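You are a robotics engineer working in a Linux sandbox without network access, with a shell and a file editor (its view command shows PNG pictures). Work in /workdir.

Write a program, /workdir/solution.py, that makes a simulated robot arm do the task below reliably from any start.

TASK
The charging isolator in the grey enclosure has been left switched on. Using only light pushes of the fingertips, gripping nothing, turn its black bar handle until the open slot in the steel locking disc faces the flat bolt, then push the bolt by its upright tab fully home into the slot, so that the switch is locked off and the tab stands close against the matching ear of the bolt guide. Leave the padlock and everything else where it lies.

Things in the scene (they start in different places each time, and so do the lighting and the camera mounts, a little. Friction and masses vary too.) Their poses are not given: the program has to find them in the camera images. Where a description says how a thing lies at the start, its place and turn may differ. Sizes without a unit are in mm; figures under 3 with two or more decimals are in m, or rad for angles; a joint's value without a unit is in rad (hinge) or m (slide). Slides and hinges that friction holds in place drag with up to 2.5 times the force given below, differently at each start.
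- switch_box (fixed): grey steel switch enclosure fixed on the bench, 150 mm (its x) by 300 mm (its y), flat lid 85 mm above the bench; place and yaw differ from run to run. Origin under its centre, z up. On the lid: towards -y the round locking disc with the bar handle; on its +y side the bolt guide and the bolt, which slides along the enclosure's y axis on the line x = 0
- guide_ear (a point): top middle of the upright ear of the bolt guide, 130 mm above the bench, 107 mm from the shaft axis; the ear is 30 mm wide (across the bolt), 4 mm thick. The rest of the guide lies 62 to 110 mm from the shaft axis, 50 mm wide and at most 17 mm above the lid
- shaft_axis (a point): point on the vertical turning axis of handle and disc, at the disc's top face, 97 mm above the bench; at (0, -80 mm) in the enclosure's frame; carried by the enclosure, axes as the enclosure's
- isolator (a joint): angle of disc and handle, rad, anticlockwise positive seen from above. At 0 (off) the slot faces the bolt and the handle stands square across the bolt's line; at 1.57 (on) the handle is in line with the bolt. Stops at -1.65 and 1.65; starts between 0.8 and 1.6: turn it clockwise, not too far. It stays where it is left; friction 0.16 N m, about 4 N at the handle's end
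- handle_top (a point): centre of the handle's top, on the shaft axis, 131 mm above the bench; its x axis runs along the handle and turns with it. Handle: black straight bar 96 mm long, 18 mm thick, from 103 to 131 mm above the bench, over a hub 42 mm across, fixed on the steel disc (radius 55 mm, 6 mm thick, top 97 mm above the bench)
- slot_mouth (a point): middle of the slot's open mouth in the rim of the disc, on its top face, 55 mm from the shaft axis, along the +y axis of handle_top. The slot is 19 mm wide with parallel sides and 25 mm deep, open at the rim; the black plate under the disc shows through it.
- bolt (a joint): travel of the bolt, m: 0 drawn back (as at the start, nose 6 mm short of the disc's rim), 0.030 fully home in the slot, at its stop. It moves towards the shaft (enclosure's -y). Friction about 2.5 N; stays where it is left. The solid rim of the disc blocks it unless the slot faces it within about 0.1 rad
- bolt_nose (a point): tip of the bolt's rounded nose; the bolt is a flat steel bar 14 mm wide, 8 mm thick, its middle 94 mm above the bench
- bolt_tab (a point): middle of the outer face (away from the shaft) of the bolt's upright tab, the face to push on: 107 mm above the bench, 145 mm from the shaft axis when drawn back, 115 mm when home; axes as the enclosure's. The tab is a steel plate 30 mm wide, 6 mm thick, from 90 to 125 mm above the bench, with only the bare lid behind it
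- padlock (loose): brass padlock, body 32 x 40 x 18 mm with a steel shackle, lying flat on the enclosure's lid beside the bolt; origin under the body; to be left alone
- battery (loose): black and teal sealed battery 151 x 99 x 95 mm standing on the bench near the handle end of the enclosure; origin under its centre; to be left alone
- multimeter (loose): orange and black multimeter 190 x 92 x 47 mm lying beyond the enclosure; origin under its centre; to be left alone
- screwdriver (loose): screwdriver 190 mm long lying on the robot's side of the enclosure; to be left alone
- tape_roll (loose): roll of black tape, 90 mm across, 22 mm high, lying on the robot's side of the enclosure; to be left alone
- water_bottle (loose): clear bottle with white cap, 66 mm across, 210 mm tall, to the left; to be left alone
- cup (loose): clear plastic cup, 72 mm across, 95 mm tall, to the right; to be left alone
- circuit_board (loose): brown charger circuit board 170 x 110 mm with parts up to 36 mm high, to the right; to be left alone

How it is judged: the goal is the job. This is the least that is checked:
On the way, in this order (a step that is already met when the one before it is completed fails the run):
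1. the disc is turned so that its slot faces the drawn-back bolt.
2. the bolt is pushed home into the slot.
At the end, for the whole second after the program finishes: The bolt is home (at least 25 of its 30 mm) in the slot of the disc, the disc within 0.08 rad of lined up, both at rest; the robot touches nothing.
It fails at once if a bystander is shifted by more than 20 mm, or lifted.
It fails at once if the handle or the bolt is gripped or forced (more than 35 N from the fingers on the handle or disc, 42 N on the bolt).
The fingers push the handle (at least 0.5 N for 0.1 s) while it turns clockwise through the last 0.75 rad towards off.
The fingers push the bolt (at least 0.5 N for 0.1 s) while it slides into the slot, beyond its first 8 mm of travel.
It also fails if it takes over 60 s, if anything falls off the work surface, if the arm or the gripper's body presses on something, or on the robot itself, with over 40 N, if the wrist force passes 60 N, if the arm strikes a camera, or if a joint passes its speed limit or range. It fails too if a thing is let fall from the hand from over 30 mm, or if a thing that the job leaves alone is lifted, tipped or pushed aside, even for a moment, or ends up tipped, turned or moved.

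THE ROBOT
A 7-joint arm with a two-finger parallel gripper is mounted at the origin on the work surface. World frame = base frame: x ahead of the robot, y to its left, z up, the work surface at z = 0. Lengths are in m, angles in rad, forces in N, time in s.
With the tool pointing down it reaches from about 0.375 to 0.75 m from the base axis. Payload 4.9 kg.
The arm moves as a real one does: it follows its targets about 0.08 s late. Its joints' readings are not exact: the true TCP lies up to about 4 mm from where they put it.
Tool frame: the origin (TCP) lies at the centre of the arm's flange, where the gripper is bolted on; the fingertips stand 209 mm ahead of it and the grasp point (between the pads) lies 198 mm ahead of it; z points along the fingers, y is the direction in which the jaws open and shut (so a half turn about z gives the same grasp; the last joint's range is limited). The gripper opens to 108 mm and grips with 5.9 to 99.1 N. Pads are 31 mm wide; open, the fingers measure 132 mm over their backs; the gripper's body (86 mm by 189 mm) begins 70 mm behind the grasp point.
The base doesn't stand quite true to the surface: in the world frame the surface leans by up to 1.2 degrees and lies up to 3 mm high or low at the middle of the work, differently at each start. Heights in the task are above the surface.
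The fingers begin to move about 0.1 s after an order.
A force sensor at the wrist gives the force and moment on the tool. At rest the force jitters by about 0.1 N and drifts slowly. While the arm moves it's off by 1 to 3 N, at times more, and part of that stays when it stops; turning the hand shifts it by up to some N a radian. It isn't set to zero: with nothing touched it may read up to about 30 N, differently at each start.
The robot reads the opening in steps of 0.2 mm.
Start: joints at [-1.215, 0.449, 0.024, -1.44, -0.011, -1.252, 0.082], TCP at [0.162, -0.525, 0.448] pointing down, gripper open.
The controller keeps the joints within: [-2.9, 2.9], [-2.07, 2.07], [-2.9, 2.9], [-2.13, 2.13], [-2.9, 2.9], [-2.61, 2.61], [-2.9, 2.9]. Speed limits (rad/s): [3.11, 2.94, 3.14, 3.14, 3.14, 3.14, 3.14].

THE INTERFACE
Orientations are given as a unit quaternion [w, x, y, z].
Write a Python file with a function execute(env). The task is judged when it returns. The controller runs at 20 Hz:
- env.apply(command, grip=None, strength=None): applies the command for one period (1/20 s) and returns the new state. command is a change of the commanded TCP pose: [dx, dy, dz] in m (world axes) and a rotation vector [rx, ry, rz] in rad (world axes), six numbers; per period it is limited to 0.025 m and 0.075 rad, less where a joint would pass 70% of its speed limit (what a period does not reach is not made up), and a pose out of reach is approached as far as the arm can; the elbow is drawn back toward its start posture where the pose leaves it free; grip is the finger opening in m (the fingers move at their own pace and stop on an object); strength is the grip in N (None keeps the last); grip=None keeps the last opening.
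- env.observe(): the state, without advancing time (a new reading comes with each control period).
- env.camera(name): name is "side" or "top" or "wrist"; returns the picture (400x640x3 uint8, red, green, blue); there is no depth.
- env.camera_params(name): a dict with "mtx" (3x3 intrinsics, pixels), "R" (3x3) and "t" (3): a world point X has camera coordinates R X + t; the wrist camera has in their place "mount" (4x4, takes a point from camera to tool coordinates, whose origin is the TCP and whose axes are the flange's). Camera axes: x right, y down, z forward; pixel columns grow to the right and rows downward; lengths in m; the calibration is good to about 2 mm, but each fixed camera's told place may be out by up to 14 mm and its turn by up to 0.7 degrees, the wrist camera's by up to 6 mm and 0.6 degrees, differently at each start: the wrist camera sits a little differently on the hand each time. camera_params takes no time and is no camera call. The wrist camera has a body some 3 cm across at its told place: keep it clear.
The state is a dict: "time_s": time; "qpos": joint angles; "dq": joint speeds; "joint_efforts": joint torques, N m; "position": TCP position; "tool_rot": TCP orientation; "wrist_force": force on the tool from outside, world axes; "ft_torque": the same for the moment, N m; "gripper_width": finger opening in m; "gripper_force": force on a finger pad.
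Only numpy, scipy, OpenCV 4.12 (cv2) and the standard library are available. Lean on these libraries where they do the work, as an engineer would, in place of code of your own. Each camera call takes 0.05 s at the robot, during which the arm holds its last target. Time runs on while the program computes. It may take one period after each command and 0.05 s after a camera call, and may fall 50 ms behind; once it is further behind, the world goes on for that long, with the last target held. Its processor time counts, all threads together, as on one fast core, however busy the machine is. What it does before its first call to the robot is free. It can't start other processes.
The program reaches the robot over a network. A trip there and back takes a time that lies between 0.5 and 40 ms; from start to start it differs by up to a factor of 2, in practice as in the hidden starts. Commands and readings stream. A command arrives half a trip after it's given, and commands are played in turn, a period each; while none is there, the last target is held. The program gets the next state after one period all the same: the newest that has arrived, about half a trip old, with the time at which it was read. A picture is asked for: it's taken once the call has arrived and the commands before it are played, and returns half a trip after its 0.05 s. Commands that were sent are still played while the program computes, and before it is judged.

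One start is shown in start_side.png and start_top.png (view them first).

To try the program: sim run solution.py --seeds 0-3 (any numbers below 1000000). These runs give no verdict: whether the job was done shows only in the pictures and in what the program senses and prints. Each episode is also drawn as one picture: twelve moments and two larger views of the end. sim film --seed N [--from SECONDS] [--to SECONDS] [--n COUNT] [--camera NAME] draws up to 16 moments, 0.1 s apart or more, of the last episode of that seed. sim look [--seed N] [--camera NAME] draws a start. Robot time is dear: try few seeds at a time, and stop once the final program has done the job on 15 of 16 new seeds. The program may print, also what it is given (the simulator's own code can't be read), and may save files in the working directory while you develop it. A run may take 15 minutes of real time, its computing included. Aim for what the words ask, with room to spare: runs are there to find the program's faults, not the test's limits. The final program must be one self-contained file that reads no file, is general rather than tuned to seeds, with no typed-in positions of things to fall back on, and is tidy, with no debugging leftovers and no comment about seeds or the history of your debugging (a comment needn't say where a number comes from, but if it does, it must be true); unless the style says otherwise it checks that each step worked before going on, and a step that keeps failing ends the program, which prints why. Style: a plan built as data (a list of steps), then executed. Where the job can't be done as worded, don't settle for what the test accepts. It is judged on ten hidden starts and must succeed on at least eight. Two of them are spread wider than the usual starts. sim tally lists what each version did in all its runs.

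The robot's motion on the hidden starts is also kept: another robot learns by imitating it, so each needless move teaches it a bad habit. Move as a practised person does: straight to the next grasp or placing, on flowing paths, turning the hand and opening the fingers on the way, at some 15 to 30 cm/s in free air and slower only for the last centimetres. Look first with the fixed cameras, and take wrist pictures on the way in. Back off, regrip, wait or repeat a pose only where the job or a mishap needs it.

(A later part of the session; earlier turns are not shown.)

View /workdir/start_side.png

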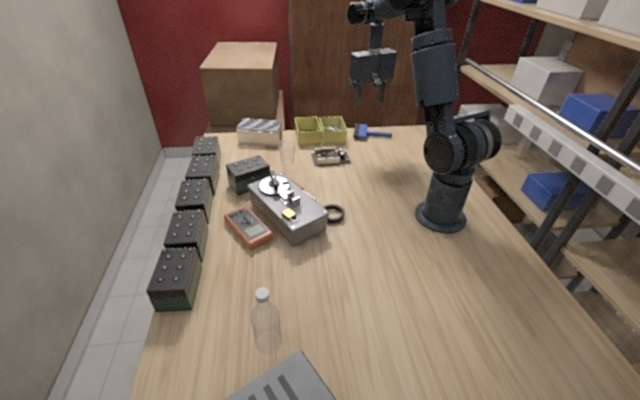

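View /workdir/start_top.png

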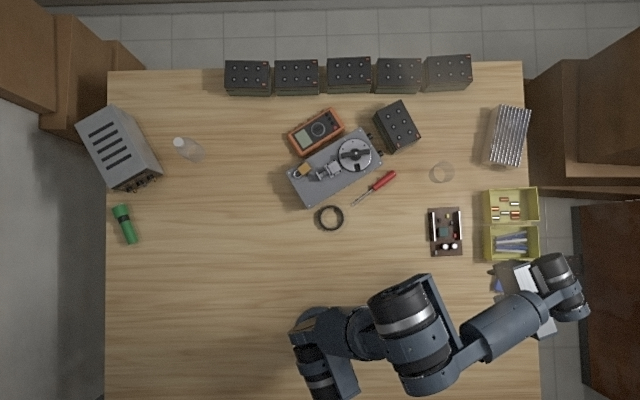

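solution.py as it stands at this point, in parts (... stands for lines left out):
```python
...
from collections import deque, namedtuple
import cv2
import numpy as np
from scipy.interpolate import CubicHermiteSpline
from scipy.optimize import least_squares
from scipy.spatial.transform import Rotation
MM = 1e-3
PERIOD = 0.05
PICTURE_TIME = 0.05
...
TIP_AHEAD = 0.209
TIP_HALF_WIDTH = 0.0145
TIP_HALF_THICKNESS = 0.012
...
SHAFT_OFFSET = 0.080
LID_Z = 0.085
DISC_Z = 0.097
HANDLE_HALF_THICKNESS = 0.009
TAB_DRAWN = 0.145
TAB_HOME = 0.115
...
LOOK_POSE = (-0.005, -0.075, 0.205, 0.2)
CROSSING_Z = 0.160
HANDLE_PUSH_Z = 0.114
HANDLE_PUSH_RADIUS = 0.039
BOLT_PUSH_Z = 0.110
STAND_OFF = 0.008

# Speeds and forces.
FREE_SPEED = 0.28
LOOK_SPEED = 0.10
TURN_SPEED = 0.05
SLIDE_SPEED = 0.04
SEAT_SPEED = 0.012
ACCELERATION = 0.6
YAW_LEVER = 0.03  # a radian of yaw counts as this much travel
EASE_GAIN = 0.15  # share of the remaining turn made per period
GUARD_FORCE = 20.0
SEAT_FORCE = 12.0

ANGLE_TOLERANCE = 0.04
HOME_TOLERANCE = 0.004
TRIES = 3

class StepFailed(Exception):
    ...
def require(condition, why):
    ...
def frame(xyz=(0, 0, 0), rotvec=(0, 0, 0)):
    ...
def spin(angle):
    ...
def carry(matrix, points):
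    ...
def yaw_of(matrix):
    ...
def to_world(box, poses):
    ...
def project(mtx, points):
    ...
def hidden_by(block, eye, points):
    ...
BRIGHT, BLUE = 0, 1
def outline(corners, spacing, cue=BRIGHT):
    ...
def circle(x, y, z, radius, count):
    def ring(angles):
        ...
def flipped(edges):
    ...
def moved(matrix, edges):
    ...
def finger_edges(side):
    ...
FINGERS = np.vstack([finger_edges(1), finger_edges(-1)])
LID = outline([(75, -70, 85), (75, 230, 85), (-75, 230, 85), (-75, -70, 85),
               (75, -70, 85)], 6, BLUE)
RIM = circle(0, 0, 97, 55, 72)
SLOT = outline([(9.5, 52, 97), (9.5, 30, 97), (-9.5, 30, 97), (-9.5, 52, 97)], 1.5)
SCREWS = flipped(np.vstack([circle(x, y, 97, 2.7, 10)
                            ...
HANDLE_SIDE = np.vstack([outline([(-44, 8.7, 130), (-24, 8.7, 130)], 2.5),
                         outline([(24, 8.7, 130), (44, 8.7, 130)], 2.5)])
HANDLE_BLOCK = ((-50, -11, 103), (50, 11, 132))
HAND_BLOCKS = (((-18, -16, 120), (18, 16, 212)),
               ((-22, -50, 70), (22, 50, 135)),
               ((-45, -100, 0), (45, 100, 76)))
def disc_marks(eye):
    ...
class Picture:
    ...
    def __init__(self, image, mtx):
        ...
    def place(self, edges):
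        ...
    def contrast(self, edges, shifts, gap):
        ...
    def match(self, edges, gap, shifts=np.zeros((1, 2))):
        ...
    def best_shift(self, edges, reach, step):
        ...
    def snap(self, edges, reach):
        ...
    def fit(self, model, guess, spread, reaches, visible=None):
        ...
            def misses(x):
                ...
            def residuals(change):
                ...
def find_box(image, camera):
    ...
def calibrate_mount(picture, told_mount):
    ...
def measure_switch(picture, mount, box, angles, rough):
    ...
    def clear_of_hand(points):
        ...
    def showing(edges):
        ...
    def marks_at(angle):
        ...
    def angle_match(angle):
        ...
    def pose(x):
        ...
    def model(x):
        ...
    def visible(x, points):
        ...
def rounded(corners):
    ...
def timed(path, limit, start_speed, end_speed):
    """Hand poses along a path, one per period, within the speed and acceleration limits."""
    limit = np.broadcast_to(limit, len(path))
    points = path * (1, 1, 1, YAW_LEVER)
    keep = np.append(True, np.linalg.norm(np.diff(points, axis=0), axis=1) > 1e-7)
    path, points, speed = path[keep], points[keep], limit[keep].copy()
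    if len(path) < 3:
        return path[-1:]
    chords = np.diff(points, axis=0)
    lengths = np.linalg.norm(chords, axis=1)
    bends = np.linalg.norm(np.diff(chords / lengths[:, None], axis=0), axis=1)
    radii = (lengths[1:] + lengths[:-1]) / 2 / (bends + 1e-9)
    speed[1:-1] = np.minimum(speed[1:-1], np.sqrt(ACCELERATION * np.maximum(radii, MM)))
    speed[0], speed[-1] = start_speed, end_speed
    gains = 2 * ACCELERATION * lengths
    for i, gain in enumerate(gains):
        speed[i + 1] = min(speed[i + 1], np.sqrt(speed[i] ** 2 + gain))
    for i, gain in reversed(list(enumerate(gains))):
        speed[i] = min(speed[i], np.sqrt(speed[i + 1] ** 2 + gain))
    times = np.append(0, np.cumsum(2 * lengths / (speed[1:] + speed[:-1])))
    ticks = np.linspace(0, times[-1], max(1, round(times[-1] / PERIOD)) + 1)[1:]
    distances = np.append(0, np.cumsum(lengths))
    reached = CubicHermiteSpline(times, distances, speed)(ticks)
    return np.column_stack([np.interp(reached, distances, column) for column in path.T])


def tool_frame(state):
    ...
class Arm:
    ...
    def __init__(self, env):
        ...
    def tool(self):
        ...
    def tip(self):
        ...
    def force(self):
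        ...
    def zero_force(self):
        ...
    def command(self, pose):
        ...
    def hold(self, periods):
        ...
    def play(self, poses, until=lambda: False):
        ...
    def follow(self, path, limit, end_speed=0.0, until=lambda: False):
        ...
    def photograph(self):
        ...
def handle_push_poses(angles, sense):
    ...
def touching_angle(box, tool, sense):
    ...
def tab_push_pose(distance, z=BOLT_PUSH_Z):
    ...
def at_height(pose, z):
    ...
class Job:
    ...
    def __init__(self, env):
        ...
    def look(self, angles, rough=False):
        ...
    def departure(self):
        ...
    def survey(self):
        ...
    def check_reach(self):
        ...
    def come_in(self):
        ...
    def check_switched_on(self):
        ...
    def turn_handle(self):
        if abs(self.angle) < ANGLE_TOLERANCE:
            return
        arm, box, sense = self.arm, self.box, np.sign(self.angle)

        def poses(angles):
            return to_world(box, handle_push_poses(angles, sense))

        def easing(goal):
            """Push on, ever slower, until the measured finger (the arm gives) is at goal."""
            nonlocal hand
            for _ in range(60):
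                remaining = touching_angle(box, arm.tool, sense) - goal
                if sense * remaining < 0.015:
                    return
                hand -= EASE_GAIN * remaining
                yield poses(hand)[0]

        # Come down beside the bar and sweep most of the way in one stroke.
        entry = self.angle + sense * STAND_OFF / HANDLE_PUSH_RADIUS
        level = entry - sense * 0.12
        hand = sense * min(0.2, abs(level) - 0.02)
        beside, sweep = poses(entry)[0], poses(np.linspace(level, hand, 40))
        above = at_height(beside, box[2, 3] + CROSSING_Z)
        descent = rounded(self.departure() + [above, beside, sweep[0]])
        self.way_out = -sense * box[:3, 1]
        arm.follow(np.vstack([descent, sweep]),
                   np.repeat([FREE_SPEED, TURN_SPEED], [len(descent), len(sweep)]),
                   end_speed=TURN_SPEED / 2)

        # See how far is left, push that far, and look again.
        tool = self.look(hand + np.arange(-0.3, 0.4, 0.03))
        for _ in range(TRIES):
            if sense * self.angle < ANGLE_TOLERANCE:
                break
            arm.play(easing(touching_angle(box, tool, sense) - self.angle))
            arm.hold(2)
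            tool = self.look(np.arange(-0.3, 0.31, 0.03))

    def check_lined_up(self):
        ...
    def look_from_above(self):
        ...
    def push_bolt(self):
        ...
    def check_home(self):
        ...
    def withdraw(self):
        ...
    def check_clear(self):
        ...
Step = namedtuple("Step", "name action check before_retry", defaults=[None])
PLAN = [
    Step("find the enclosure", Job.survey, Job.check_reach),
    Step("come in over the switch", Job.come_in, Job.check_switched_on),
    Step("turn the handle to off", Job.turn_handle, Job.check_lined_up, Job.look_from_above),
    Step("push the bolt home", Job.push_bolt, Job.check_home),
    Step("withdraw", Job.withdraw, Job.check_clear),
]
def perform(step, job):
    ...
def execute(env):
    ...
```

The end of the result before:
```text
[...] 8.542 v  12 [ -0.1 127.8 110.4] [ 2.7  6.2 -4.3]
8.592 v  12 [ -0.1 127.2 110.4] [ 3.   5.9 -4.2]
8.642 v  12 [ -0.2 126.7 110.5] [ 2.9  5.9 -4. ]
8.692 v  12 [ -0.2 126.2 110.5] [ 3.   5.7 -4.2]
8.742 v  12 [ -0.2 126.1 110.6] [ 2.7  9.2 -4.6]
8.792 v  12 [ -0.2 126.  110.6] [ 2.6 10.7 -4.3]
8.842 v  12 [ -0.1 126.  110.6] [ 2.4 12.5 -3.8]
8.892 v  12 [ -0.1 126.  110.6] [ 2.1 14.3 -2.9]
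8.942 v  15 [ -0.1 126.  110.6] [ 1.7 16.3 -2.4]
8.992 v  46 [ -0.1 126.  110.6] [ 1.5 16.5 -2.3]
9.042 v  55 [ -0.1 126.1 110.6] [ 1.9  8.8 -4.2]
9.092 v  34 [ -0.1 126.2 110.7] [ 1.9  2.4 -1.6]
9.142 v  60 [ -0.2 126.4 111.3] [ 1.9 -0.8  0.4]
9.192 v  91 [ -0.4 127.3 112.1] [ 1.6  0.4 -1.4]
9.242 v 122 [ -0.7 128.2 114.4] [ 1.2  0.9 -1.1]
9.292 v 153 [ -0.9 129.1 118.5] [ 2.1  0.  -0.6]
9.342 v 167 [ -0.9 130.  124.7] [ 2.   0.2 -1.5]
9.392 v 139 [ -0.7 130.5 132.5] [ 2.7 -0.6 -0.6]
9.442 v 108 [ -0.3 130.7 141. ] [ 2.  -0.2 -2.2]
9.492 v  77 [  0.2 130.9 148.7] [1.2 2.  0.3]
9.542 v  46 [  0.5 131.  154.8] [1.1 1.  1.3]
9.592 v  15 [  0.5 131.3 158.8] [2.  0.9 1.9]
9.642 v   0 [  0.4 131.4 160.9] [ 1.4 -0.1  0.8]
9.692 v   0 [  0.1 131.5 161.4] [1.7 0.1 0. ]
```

```bash
cd /workdir; for s in $(seq 100 159); do f=$(sim look --seed $s --camera top | cut -d' ' -f2); mv $f dev/t_$s.png; done; cd dev; cat > marg.py <<'E'
import pickle,glob,sys,numpy as np,cv2,time
sys.path.insert(0,'..'); import solution as S
from solution import *
np.set_printoptions(precision=2,suppress=True,linewidth=200)
_fit=Picture.fit; Q=[]
def fit(s,*a,**k):
    r=_fit(s,*a,**k); Q.append((int(r[2].sum()),int(r[1].sum()),round(r[2].sum()/r[1].sum(),2),int(r[2][len(LID)+len(RIM):].sum()))); return r
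Picture.fit=fit
o=[];rng=np.random.default_rng(0)
for f in sorted(glob.glob('r_*'))[int(sys.argv[1]):]:
    L=pickle.load(open(f,'rb')); K=L['P']['wrist']['mtx']; Q.clear()
    M=calibrate_mount(Picture(L['pics'][1][1],K),L['P']['wrist']['mount'])
    b0=find_box(L['pics'][0][1],L['P']['top'])
    for i,((n,im,a,b),l) in enumerate(zip(L['pics'][2:],L['looks'])):
        cam=np.linalg.inv(tool_frame(b)@M)
        measure_switch(Picture(im,K),M,cam@l[1],l[2]+np.arange(-.3,.3,.03),i==0)
    q=list(Q); n,im,a,b=L['pics'][2]; l=L['looks'][0]; cam=np.linalg.inv(tool_frame(a)@M); bad=0
    for k in range(12):
        d=rng.normal(size=2); d*=.028/np.linalg.norm(d)
        try:
            p,ang=measure_switch(Picture(im,K),M,cam@l[1]@frame((*d,rng.uniform(-.008,.008)),(0,0,rng.uniform(-.08,.08))),np.arange(.5,1.8,.04),True); bad+=abs(ang-l[2])>.03
        except StepFailed: bad+=100
    F=np.array([s['wrist_force'] for c,s in L['steps']]); F=np.linalg.norm(F-F[0],axis=1)
    print(q,'coarse err',(b0-l[1])[:3,3]*1e3,'%.2f'%(yaw_of(b0)-yaw_of(l[1])),'bad',bad,'peak %.1f at %.1f'%(F.max(),L['steps'][F.argmax()][1]['time_s']))
    o.append(L['end'][90:320,290:640])
while len(o)%4:o.append(o[0]*0)
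cv2.imwrite('m.png',cv2.resize(np.vstack([np.hstack(o[i:i+4]) for i in range(0,len(o),4)])[...,::-1],None,fx=1.4,fy=1.4,interpolation=cv2.INTER_CUBIC))
if len(sys.argv)>2:
    o=[];B=[]
    for f in sorted(glob.glob('t_*.png')):
        im=cv2.imread(f)[...,::-1].copy(); P=L['P']['top']; b=find_box(im,P); B.append((*b[:2,3],yaw_of(b)))
        T=np.eye(4);T[:3,:3]=P['R'];T[:3,3]=P['t'];T=T@b
        H=P['mtx']@np.column_stack([T[:3,0],T[:3,1],T[:3,2]*.09+T[:3,3]])@np.array([[0,-.002,.11],[-.002,0,.26],[0,0,1]])
        o.append(cv2.warpPerspective(im,H,(180,110),flags=cv2.INTER_LINEAR|cv2.WARP_INVERSE_MAP))
    print(np.min(B,0),np.max(B,0))
    cv2.imwrite('m2.png',np.vstack([np.hstack(o[i:i+10]) for i in range(0,60,10)])[...,::-1])
E
python3 marg.py -4 1
```

View /workdir/dev/m.png

View /workdir/dev/m2.png

```text
[(72, 110, np.float64(0.65), 0), (235, 268, np.float64(0.88), 74), (145, 169, np.float64(0.86), 59), (165, 180, np.float64(0.92), 66)] coarse err [-1.15  8.16  0.41] -0.01 bad 0 peak 16.8 at 7.6
[(86, 110, np.float64(0.78), 0), (249, 266, np.float64(0.94), 89), (155, 171, np.float64(0.91), 62), (160, 179, np.float64(0.89), 63)] coarse err [ 3.67  1.1  -1.83] 0.01 bad 0 peak 15.3 at 8.2
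[(83, 110, np.float64(0.75), 0), (237, 258, np.float64(0.92), 76), (151, 169, np.float64(0.89), 59), (167, 181, np.float64(0.92), 67)] coarse err [14.44  6.48  2.51] 0.02 bad 0 peak 20.1 at 8.6
[(92, 110, np.float64(0.84), 0), (251, 273, np.float64(0.92), 83), (152, 168, np.float64(0.9), 59), (164, 181, np.float64(0.91), 63)] coarse err [-1.45 -9.81  0.6 ] -0.02 bad 0 peak 16.7 at 9.0
[ 0.4  -0.29 -0.84] [0.63 0.08 0.7 ]
```

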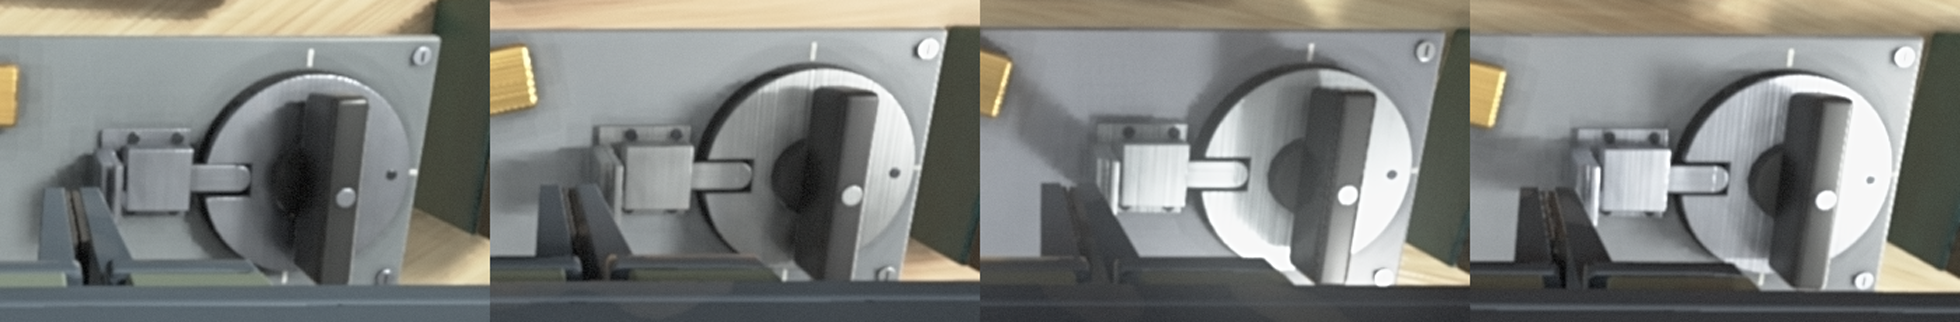

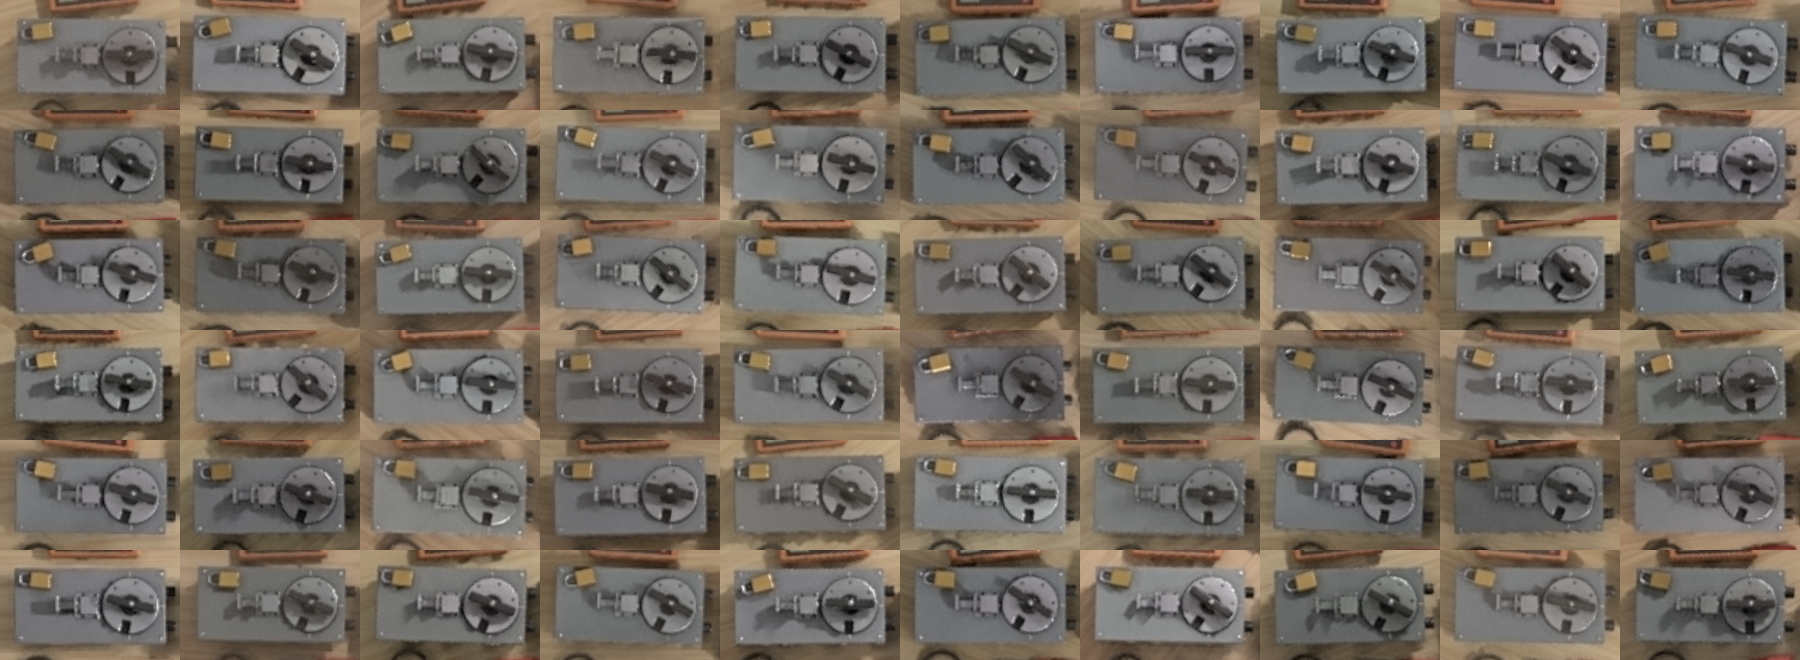

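```bash
cd /workdir; python3 - <<'E'
s=open('solution.py').read()
def rep(a,b):
    global s
    assert s.count(a)==1,a
    s=s.replace(a,b)
rep("SEAT_SPEED = 0.012","SEAT_SPEED = 0.010")
rep("GUARD_FORCE = 20.0","GUARD_FORCE = 22.0")
rep("        self.way_out = -sense * box[:3, 1]\n","        self.way_out = -sense * box[:3, 1]\n        arm.zero_force()\n")
rep("        # Come down beside the bar and sweep most of the way in one stroke.\n","        # Come down beside the bar and sweep most of the way in one stroke. entry, level\n        # and hand are places of the finger along its arc, given as handle angles.\n")
rep("sense * remaining < 0.015","sense * remaining < 0.012")
rep("    hand -= EASE","    hand -= EASE")
open('solution.py','w').write(s)
E
cat solution.py dev/tail.py > dev/fault.py; cat >> dev/fault.py <<'E'
_l2=Job.look; N=[0]
def _f(self,a,rough=False):
    t=_l2(self,a,rough); N[0]+=1
    if N[0]==2: self.angle+=0.16
    return t
Job.look=_f
E
sim run dev/fault.py --seeds 11; cd dev; cat > sc.py <<'E'
import pickle,glob,sys,numpy as np,cv2
sys.path.insert(0,'..'); import solution as S
L=pickle.load(open(sorted(glob.glob('r_*'))[-1],'rb'))
V=[]
def req(c,w):
    l=sys._getframe(1).f_locals; V.append(l['score'] if 'score' in l else l['on_edge'].mean())
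S.require=req
for f in glob.glob('t_*.png'): S.find_box(cv2.imread(f)[...,::-1].copy(),L['P']['top'])
print(np.sort(V)[:5]); V.clear(); D=[]
for f in glob.glob('w_*.png'):
    m=L['P']['wrist']['mount']; M=S.calibrate_mount(S.Picture(cv2.imread(f)[...,::-1].copy(),L['P']['wrist']['mtx']),m); D.append((M-m)[:3,3]*1e3)
print(np.sort(V)[:5],np.mean(D,0),np.linalg.norm(D,axis=1).max())
E
python3 sc.py
```

```text
seed 11: ran (13.73 s)
  peaks (forces smoothed over 0.04 s; joint_speed as a share of its limit): {'wrist_N': 16.94, 'joint_speed': 0.55}
  printed:
    look t=2.27 [508.5 -90.   91.6] [-58.37  -0.08  -0.09] angle 0.922 touch 1.245
    look t=3.75 [508.3 -92.   94.8] [-5.871e+01  2.000e-02 -5.000e-02] angle 0.326 touch 0.321
    look t=4.58 [508.2 -92.2  94.6] [-58.48   0.08   0.07] angle -0.137 touch -0.148
    turn the handle to off, try 1: the slot is -0.14 rad from facing the bolt
    look t=6.00 [507.7 -91.6  92.7] [-5.854e+01 -1.100e-01 -2.000e-02] angle -0.132 touch 1.158
    look t=7.13 [507.6 -92.4  94.2] [-58.09  -0.2   -0.35] angle -0.127 touch -0.969
    look t=7.77 [508.  -92.3  94.4] [-58.52  -0.29  -0.44] angle -0.130 touch -0.858
    look t=8.70 [507.9 -92.4  94.4] [-58.56  -0.32  -0.46] angle -0.016 touch -0.743
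    Locked off: slot -0.016 rad from the bolt's line before the push, tab stopped 115.4 mm from the shaft.
seed 11 drawn, picture: /workdir/pics/film_12_11.png
1 run
[0.70557523 0.70937359 0.71774882 0.71833479 0.72772384]
[0.69090909 0.7        0.72727273 0.73636364 0.76363636] [ 0.92898559 -0.72792808 -1.49415345] 7.161967751394755
```

```bash
cd /workdir; python3 - <<'E'
s=open('solution.py').read()
def rep(a,b):
    global s
    assert s.count(a)==1,a
    s=s.replace(a,b)
rep("ACCELERATION = 0.6\n","ACCELERATION = 0.6\nYAW_RATE = 1.0\n")
rep("    speed[0], speed[-1] = start_speed","    speed[1:] = np.minimum(speed[1:], YAW_RATE * lengths / (np.abs(np.diff(path[:, 3])) + 1e-9))\n    speed[0], speed[-1] = start_speed")
open('solution.py','w').write(s)
E
sim run solution.py --seeds 1000-1007
```

```text
seed 1000: ran (9.69 s)
  peaks (forces smoothed over 0.04 s; joint_speed as a share of its limit): {'wrist_N': 14.4, 'joint_speed': 0.18}
  printed:
    Locked off: slot -0.006 rad from the bolt's line before the push, tab stopped 114.0 mm from the shaft.
seed 1001: ran (9.66 s)
  peaks (forces smoothed over 0.04 s; joint_speed as a share of its limit): {'wrist_N': 17.22, 'joint_speed': 0.18}
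  printed:
    Locked off: slot +0.005 rad from the bolt's line before the push, tab stopped 113.1 mm from the shaft.
seed 1002: ran (9.57 s)
  peaks (forces smoothed over 0.04 s; joint_speed as a share of its limit): {'wrist_N': 16.59, 'joint_speed': 0.17}
  printed:
    Locked off: slot -0.012 rad from the bolt's line before the push, tab stopped 114.2 mm from the shaft.
seed 1003: ran (10.15 s)
  peaks (forces smoothed over 0.04 s; joint_speed as a share of its limit): {'wrist_N': 15.14, 'joint_speed': 0.17}
  printed:
    Locked off: slot +0.004 rad from the bolt's line before the push, tab stopped 113.2 mm from the shaft.
seed 1004: ran (9.96 s)
  peaks (forces smoothed over 0.04 s; joint_speed as a share of its limit): {'wrist_N': 14.57, 'joint_speed': 0.17}
  printed:
    Locked off: slot +0.014 rad from the bolt's line before the push, tab stopped 113.1 mm from the shaft.
seed 1005: ran (10.36 s)
  peaks (forces smoothed over 0.04 s; joint_speed as a share of its limit): {'wrist_N': 15.01, 'joint_speed': 0.16}
  printed:
    Locked off: slot -0.022 rad from the bolt's line before the push, tab stopped 112.9 mm from the shaft.
seed 1006: ran (10.45 s)
  peaks (forces smoothed over 0.04 s; joint_speed as a share of its limit): {'wrist_N': 14.57, 'joint_speed': 0.17}
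  printed:
    Locked off: slot -0.019 rad from the bolt's line before the push, tab stopped 113.3 mm from the shaft.
seed 1007: ran (10.2 s)
  peaks (forces smoothed over 0.04 s; joint_speed as a share of its limit): {'wrist_N': 13.61, 'joint_speed': 0.19}
  printed:
    Locked off: slot +0.008 rad from the bolt's line before the push, tab stopped 113.8 mm from the shaft.
seed 1000 drawn, picture: /workdir/pics/film_20_1000.png
seed 1001 drawn, picture: /workdir/pics/film_20_1001.png
seed 1002 drawn, picture: /workdir/pics/film_20_1002.png
seed 1003 drawn, picture: /workdir/pics/film_20_1003.png
seed 1004 drawn, picture: /workdir/pics/film_20_1004.png
seed 1005 drawn, picture: /workdir/pics/film_20_1005.png
seed 1006 drawn, picture: /workdir/pics/film_20_1006.png
seed 1007 drawn, picture: /workdir/pics/film_20_1007.png
8 run
```

```bash
cd /workdir; sim run solution.py --seeds 1008-1015 | grep -v -e drawn -e printed; sim tally; python3 -c "
import cv2,glob,numpy as np
o=[cv2.resize(cv2.imread(glob.glob('pics/film_*_%d.png'%s)[0])[780:1000,150:600],None,fx=1.05,fy=1.05) for s in range(1000,1016)]
cv2.imwrite('dev/m.png',np.vstack([np.hstack(o[i:i+4]) for i in range(0,16,4)]))"; sim film --seed 1003 --from 2.4 --to 9.3 --n 16 --camera wrist; python3 -m pyflakes solution.py; awk 'length>100' solution.py
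```

View /workdir/dev/m.png

```text
seed 1008: ran (10.27 s)
  peaks (forces smoothed over 0.04 s; joint_speed as a share of its limit): {'wrist_N': 14.96, 'joint_speed': 0.19}
    Locked off: slot -0.015 rad from the bolt's line before the push, tab stopped 113.0 mm from the shaft.
seed 1009: ran (10.71 s)
  peaks (forces smoothed over 0.04 s; joint_speed as a share of its limit): {'wrist_N': 15.43, 'joint_speed': 0.17}
    Locked off: slot +0.022 rad from the bolt's line before the push, tab stopped 113.5 mm from the shaft.
seed 1010: ran (10.52 s)
  peaks (forces smoothed over 0.04 s; joint_speed as a share of its limit): {'wrist_N': 18.35, 'joint_speed': 0.17}
    Locked off: slot -0.026 rad from the bolt's line before the push, tab stopped 113.6 mm from the shaft.
seed 1011: ran (9.45 s)
  peaks (forces smoothed over 0.04 s; joint_speed as a share of its limit): {'wrist_N': 15.47, 'joint_speed': 0.24}
    Locked off: slot -0.005 rad from the bolt's line before the push, tab stopped 114.1 mm from the shaft.
seed 1012: ran (9.84 s)
  peaks (forces smoothed over 0.04 s; joint_speed as a share of its limit): {'wrist_N': 15.42, 'joint_speed': 0.18}
    Locked off: slot -0.003 rad from the bolt's line before the push, tab stopped 113.8 mm from the shaft.
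seed 1013: ran (10.08 s)
  peaks (forces smoothed over 0.04 s; joint_speed as a share of its limit): {'wrist_N': 13.93, 'joint_speed': 0.16}
    Locked off: slot +0.009 rad from the bolt's line before the push, tab stopped 114.0 mm from the shaft.
seed 1014: ran (9.75 s)
  peaks (forces smoothed over 0.04 s; joint_speed as a share of its limit): {'wrist_N': 15.23, 'joint_speed': 0.16}
    Locked off: slot -0.021 rad from the bolt's line before the push, tab stopped 113.6 mm from the shaft.
seed 1015: ran (9.64 s)
  peaks (forces smoothed over 0.04 s; joint_speed as a share of its limit): {'wrist_N': 15.69, 'joint_speed': 0.18}
    Locked off: slot +0.001 rad from the bolt's line before the push, tab stopped 113.3 mm from the shaft.
8 run
version 1, dev/probe.py: 2 runs, on seeds 0-1; peak wrist force 0 N, highest fall 0 mm, largest shift of a thing to be left alone 0 mm
version 2, dev/probe2.py: 3 runs, on seeds 4-6; peak wrist force 1 N, highest fall 0 mm, largest shift of a thing to be left alone 0 mm
version 3, dev/dbg.py: 2 runs, on seeds 4-5; peak wrist force 14 N, highest fall 0 mm, largest shift of a thing to be left alone 0 mm
version 4, dev/dbg.py: 4 runs, on seeds 7-10; peak wrist force 18 N, highest fall 0 mm, largest shift of a thing to be left alone 0 mm
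version 5, dev/fault.py: 1 runs, on seeds 11; peak wrist force 17 N, highest fall 0 mm, largest shift of a thing to be left alone 0 mm
version 6, solution.py as it stands: 16 runs, on seeds 1000-1015; peak wrist force 18 N, highest fall 0 mm, largest shift of a thing to be left alone 0 mm
picture: /workdir/pics/part_0_1003.png
```

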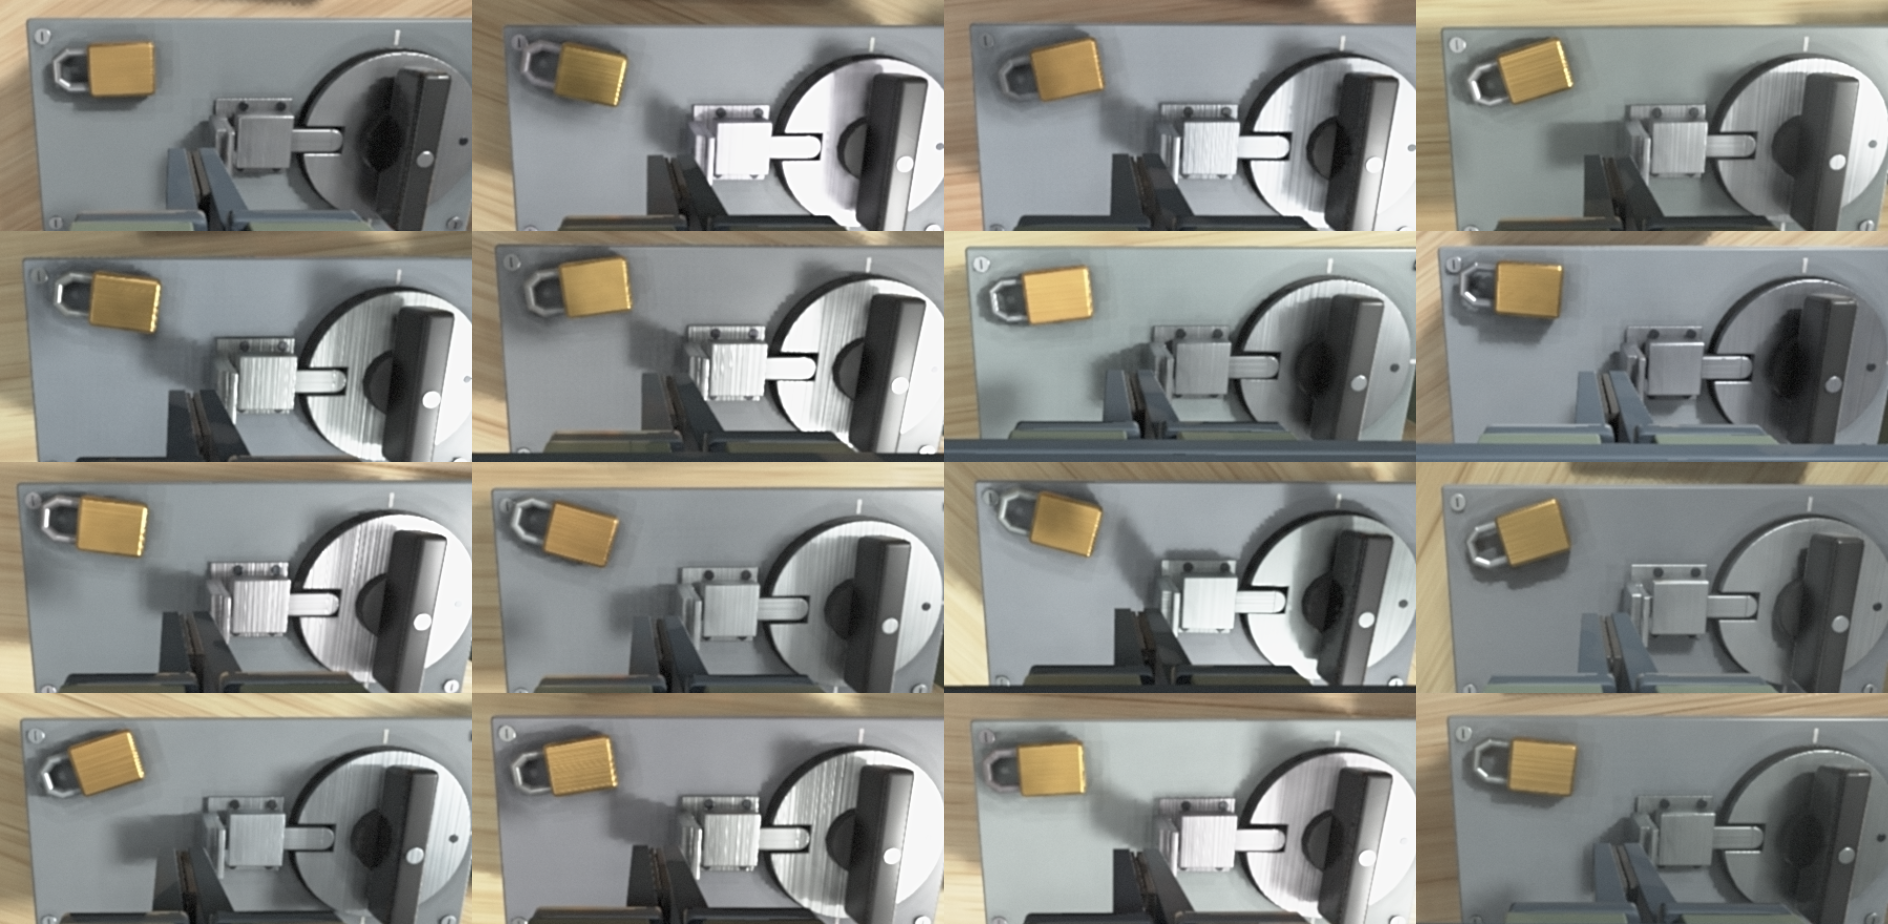

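View /workdir/pics/part_0_1003.png

```bash
cd /workdir; sed -n '1,62p;/^class Job/,$p' solution.py
```

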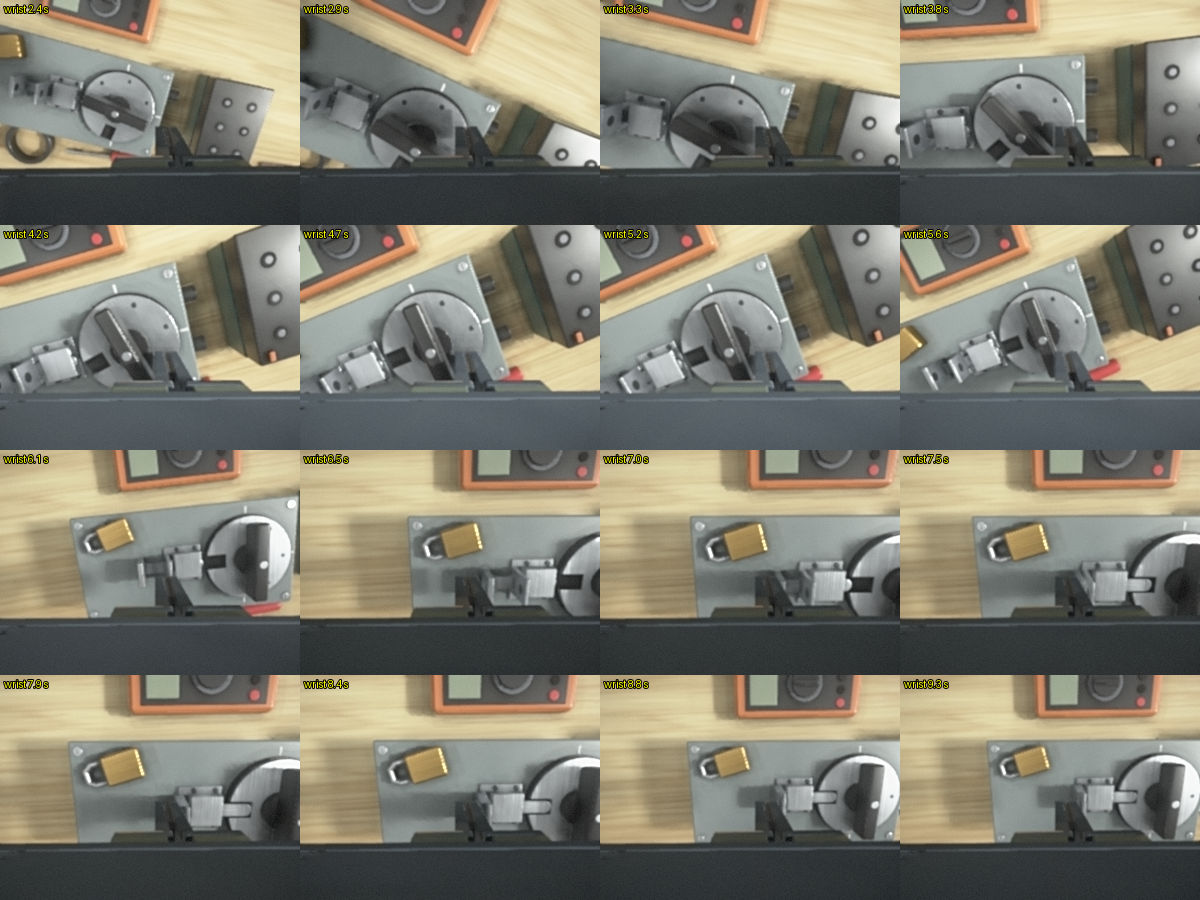

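```text
"""Lock off the isolator: turn its handle to off, then push the bolt into the slot.

The top camera finds the enclosure. The wrist camera, calibrated on the open
fingers, measures the enclosure's pose and the disc's angle on the way in and
during the turn. Both pushes are made with the outside of the shut fingers.

The "box frame" has the enclosure's axes and its origin on the bench under the
shaft. A "hand pose" is (x, y, z, yaw) of the middle of the fingertips, with the
tool pointing down. Shapes for the cameras are in mm, all else in m, rad, N, s.
"""
from collections import deque, namedtuple

import cv2
import numpy as np
from scipy.interpolate import CubicHermiteSpline
from scipy.optimize import least_squares
from scipy.spatial.transform import Rotation

MM = 1e-3
PERIOD = 0.05
PICTURE_TIME = 0.05

# The hand: shut, the fingertips form a block.
TIP_AHEAD = 0.209
TIP_HALF_WIDTH = 0.0145
TIP_HALF_THICKNESS = 0.012

# The switch, in the box frame.
SHAFT_OFFSET = 0.080
LID_Z = 0.085
DISC_Z = 0.097
HANDLE_HALF_THICKNESS = 0.009
TAB_DRAWN = 0.145
TAB_HOME = 0.115

# Where the fingertips go, in the box frame.
LOOK_POSE = (-0.005, -0.075, 0.205, 0.2)
CROSSING_Z = 0.160
HANDLE_PUSH_Z = 0.114
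HANDLE_PUSH_RADIUS = 0.039
BOLT_PUSH_Z = 0.110
STAND_OFF = 0.008

# Speeds and forces.
FREE_SPEED = 0.28
LOOK_SPEED = 0.10
TURN_SPEED = 0.05
SLIDE_SPEED = 0.04
SEAT_SPEED = 0.010
ACCELERATION = 0.6
YAW_RATE = 1.0
YAW_LEVER = 0.03  # a radian of yaw counts as this much travel
EASE_GAIN = 0.15  # share of the remaining turn made per period
GUARD_FORCE = 22.0
SEAT_FORCE = 12.0

ANGLE_TOLERANCE = 0.04
HOME_TOLERANCE = 0.004
TRIES = 3


class StepFailed(Exception):
class Job:
    """What is known about the scene, and the actions and checks that make up the plan."""

    def __init__(self, env):
        self.env = env
        self.arm = Arm(env)
        wrist = env.camera_params("wrist")
        self.mtx, self.told_mount = np.array(wrist["mtx"]), np.array(wrist["mount"])
        self.mount = None    # calibrated mount of the wrist camera
        self.box = None      # box frame in the world
        self.angle = None    # angle of the disc when last seen
        self.way_out = None  # direction away from what the fingers are pushing
        self.seated = False  # whether the bolt came up against a stop
        self.tab = None      # distance from the shaft at which the tab stopped

    def look(self, angles, rough=False):
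        """Measure box frame and disc angle; returns the tool's frame for the picture."""
        image, tool = self.arm.photograph()
        camera = tool @ self.mount
        box, self.angle = measure_switch(Picture(image, self.mtx), self.mount,
                                         np.linalg.inv(camera) @ self.box, angles, rough)
        self.box = camera @ box
        return tool

    def departure(self):
        """The first corners of a path from here: off whatever was pushed, then up."""
        here = self.arm.target
        if self.way_out is None:
            return [here]
        away = np.append(self.way_out, 0)
        self.way_out = None
        released = here + away * (MM + max(0, (self.arm.tip - here[:3]) @ away[:3]))
        clear = released + 0.005 * away + (0, 0, 0.003, 0)
        return [here, released, clear, at_height(clear, self.box[2, 3] + CROSSING_Z)]

    def survey(self):
        self.box = find_box(self.env.camera("top"), self.env.camera_params("top"))
        self.mount = calibrate_mount(Picture(self.env.camera("wrist"), self.mtx), self.told_mount)

    def check_reach(self):
        distance = np.hypot(*self.box[:2, 3])
        require(0.3 < distance < 0.8, f"the handle is out of reach, {distance:.2f} m away")

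    def come_in(self):
        here, goal = self.arm.target, to_world(self.box, LOOK_POSE)[0]
        self.arm.follow(rounded([here, at_height(0.2 * here + 0.8 * goal, here[2]), goal]),
                        FREE_SPEED, end_speed=LOOK_SPEED)
        self.look(np.arange(0.5, 1.8, 0.04), rough=True)

    def check_switched_on(self):
        require(0.5 < self.angle < 1.75, f"the handle is not on but at {self.angle:.2f} rad")

    def turn_handle(self):
        if abs(self.angle) < ANGLE_TOLERANCE:
            return
        arm, box, sense = self.arm, self.box, np.sign(self.angle)

        def poses(angles):
            return to_world(box, handle_push_poses(angles, sense))

        def easing(goal):
            """Push on, ever slower, until the measured finger (the arm gives) is at goal."""
            nonlocal hand
            for _ in range(60):
                remaining = touching_angle(box, arm.tool, sense) - goal
                if sense * remaining < 0.012:
                    return
                hand -= EASE_GAIN * remaining
                yield poses(hand)[0]

        # Come down beside the bar and sweep most of the way in one stroke. entry, level
        # and hand are places of the finger along its arc, given as handle angles.
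        entry = self.angle + sense * STAND_OFF / HANDLE_PUSH_RADIUS
        level = entry - sense * 0.12
        hand = sense * min(0.2, abs(level) - 0.02)
        beside, sweep = poses(entry)[0], poses(np.linspace(level, hand, 40))
        above = at_height(beside, box[2, 3] + CROSSING_Z)
        descent = rounded(self.departure() + [above, beside, sweep[0]])
        self.way_out = -sense * box[:3, 1]
        arm.zero_force()
        arm.follow(np.vstack([descent, sweep]),
                   np.repeat([FREE_SPEED, TURN_SPEED], [len(descent), len(sweep)]),
                   end_speed=TURN_SPEED / 2)

        # See how far is left, push that far, and look again.
        tool = self.look(hand + np.arange(-0.3, 0.4, 0.03))
        for _ in range(TRIES):
            if sense * self.angle < ANGLE_TOLERANCE:
                break
            arm.play(easing(touching_angle(box, tool, sense) - self.angle))
            arm.hold(2)
            tool = self.look(np.arange(-0.3, 0.31, 0.03))

    def check_lined_up(self):
        require(abs(self.angle) < ANGLE_TOLERANCE,
                f"the slot is {self.angle:.2f} rad from facing the bolt")

    def look_from_above(self):
        corners = self.departure()
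        goal = to_world(self.box, LOOK_POSE)[0]
        self.arm.follow(rounded(corners + [at_height(corners[-1], goal[2]), goal]), FREE_SPEED)
        self.arm.hold(2)
        self.look(np.arange(-0.6, 1.8, 0.04), rough=True)

    def push_bolt(self):
        arm, outward = self.arm, self.box[:3, 1]
        behind = TAB_DRAWN + STAND_OFF
        distances = np.linspace(behind - 0.004, TAB_HOME - 0.012, 80)
        stroke = to_world(self.box, [tab_push_pose(distance) for distance in distances])
        above, beside = to_world(self.box, [tab_push_pose(behind, CROSSING_Z),
                                            tab_push_pose(behind)])
        approach = rounded(self.departure() + [above, beside, stroke[0]])
        self.way_out = outward
        arm.follow(approach, FREE_SPEED, end_speed=SLIDE_SPEED)
        arm.zero_force()
        limits = np.interp(distances, (TAB_HOME, TAB_HOME + 0.005), (SEAT_SPEED, SLIDE_SPEED))
        self.seated = arm.follow(stroke, limits, until=lambda: arm.force @ outward > SEAT_FORCE)
        self.tab = carry(np.linalg.inv(self.box), arm.tip)[1] - TIP_HALF_THICKNESS

    def check_home(self):
        require(self.seated, "the bolt did not come up against its stop")
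        require(self.tab < TAB_HOME + HOME_TOLERANCE,
                f"the bolt stopped {(self.tab - TAB_HOME) / MM:.0f} mm short of home")

    def withdraw(self):
        if self.way_out is not None:
            self.arm.follow(rounded(self.departure()), FREE_SPEED)
        self.arm.hold(2)

    def check_clear(self):
        require(np.linalg.norm(self.arm.force) < 6, "the fingers still press on something")


Step = namedtuple("Step", "name action check before_retry", defaults=[None])

PLAN = [
    Step("find the enclosure", Job.survey, Job.check_reach),
    Step("come in over the switch", Job.come_in, Job.check_switched_on),
    Step("turn the handle to off", Job.turn_handle, Job.check_lined_up, Job.look_from_above),
    Step("push the bolt home", Job.push_bolt, Job.check_home),
    Step("withdraw", Job.withdraw, Job.check_clear),
]


def perform(step, job):
    """Try a step until its check passes; returns whether it did."""
    for attempt in range(1, TRIES + 1):
        try:
            if attempt > 1 and step.before_retry:
                step.before_retry(job)
            step.action(job)
            step.check(job)
            return True
        except StepFailed as why:
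            print(f"{step.name}, try {attempt}: {why}")
    return False


def execute(env):
    job = Job(env)
    for step in PLAN:
        if not perform(step, job):
            print(f"Stopped: could not {step.name}.")
            job.withdraw()
            return
    print(f"Locked off: slot {job.angle:+.3f} rad from the bolt's line before the push, "
          f"tab stopped {job.tab / MM:.1f} mm from the shaft.")
```

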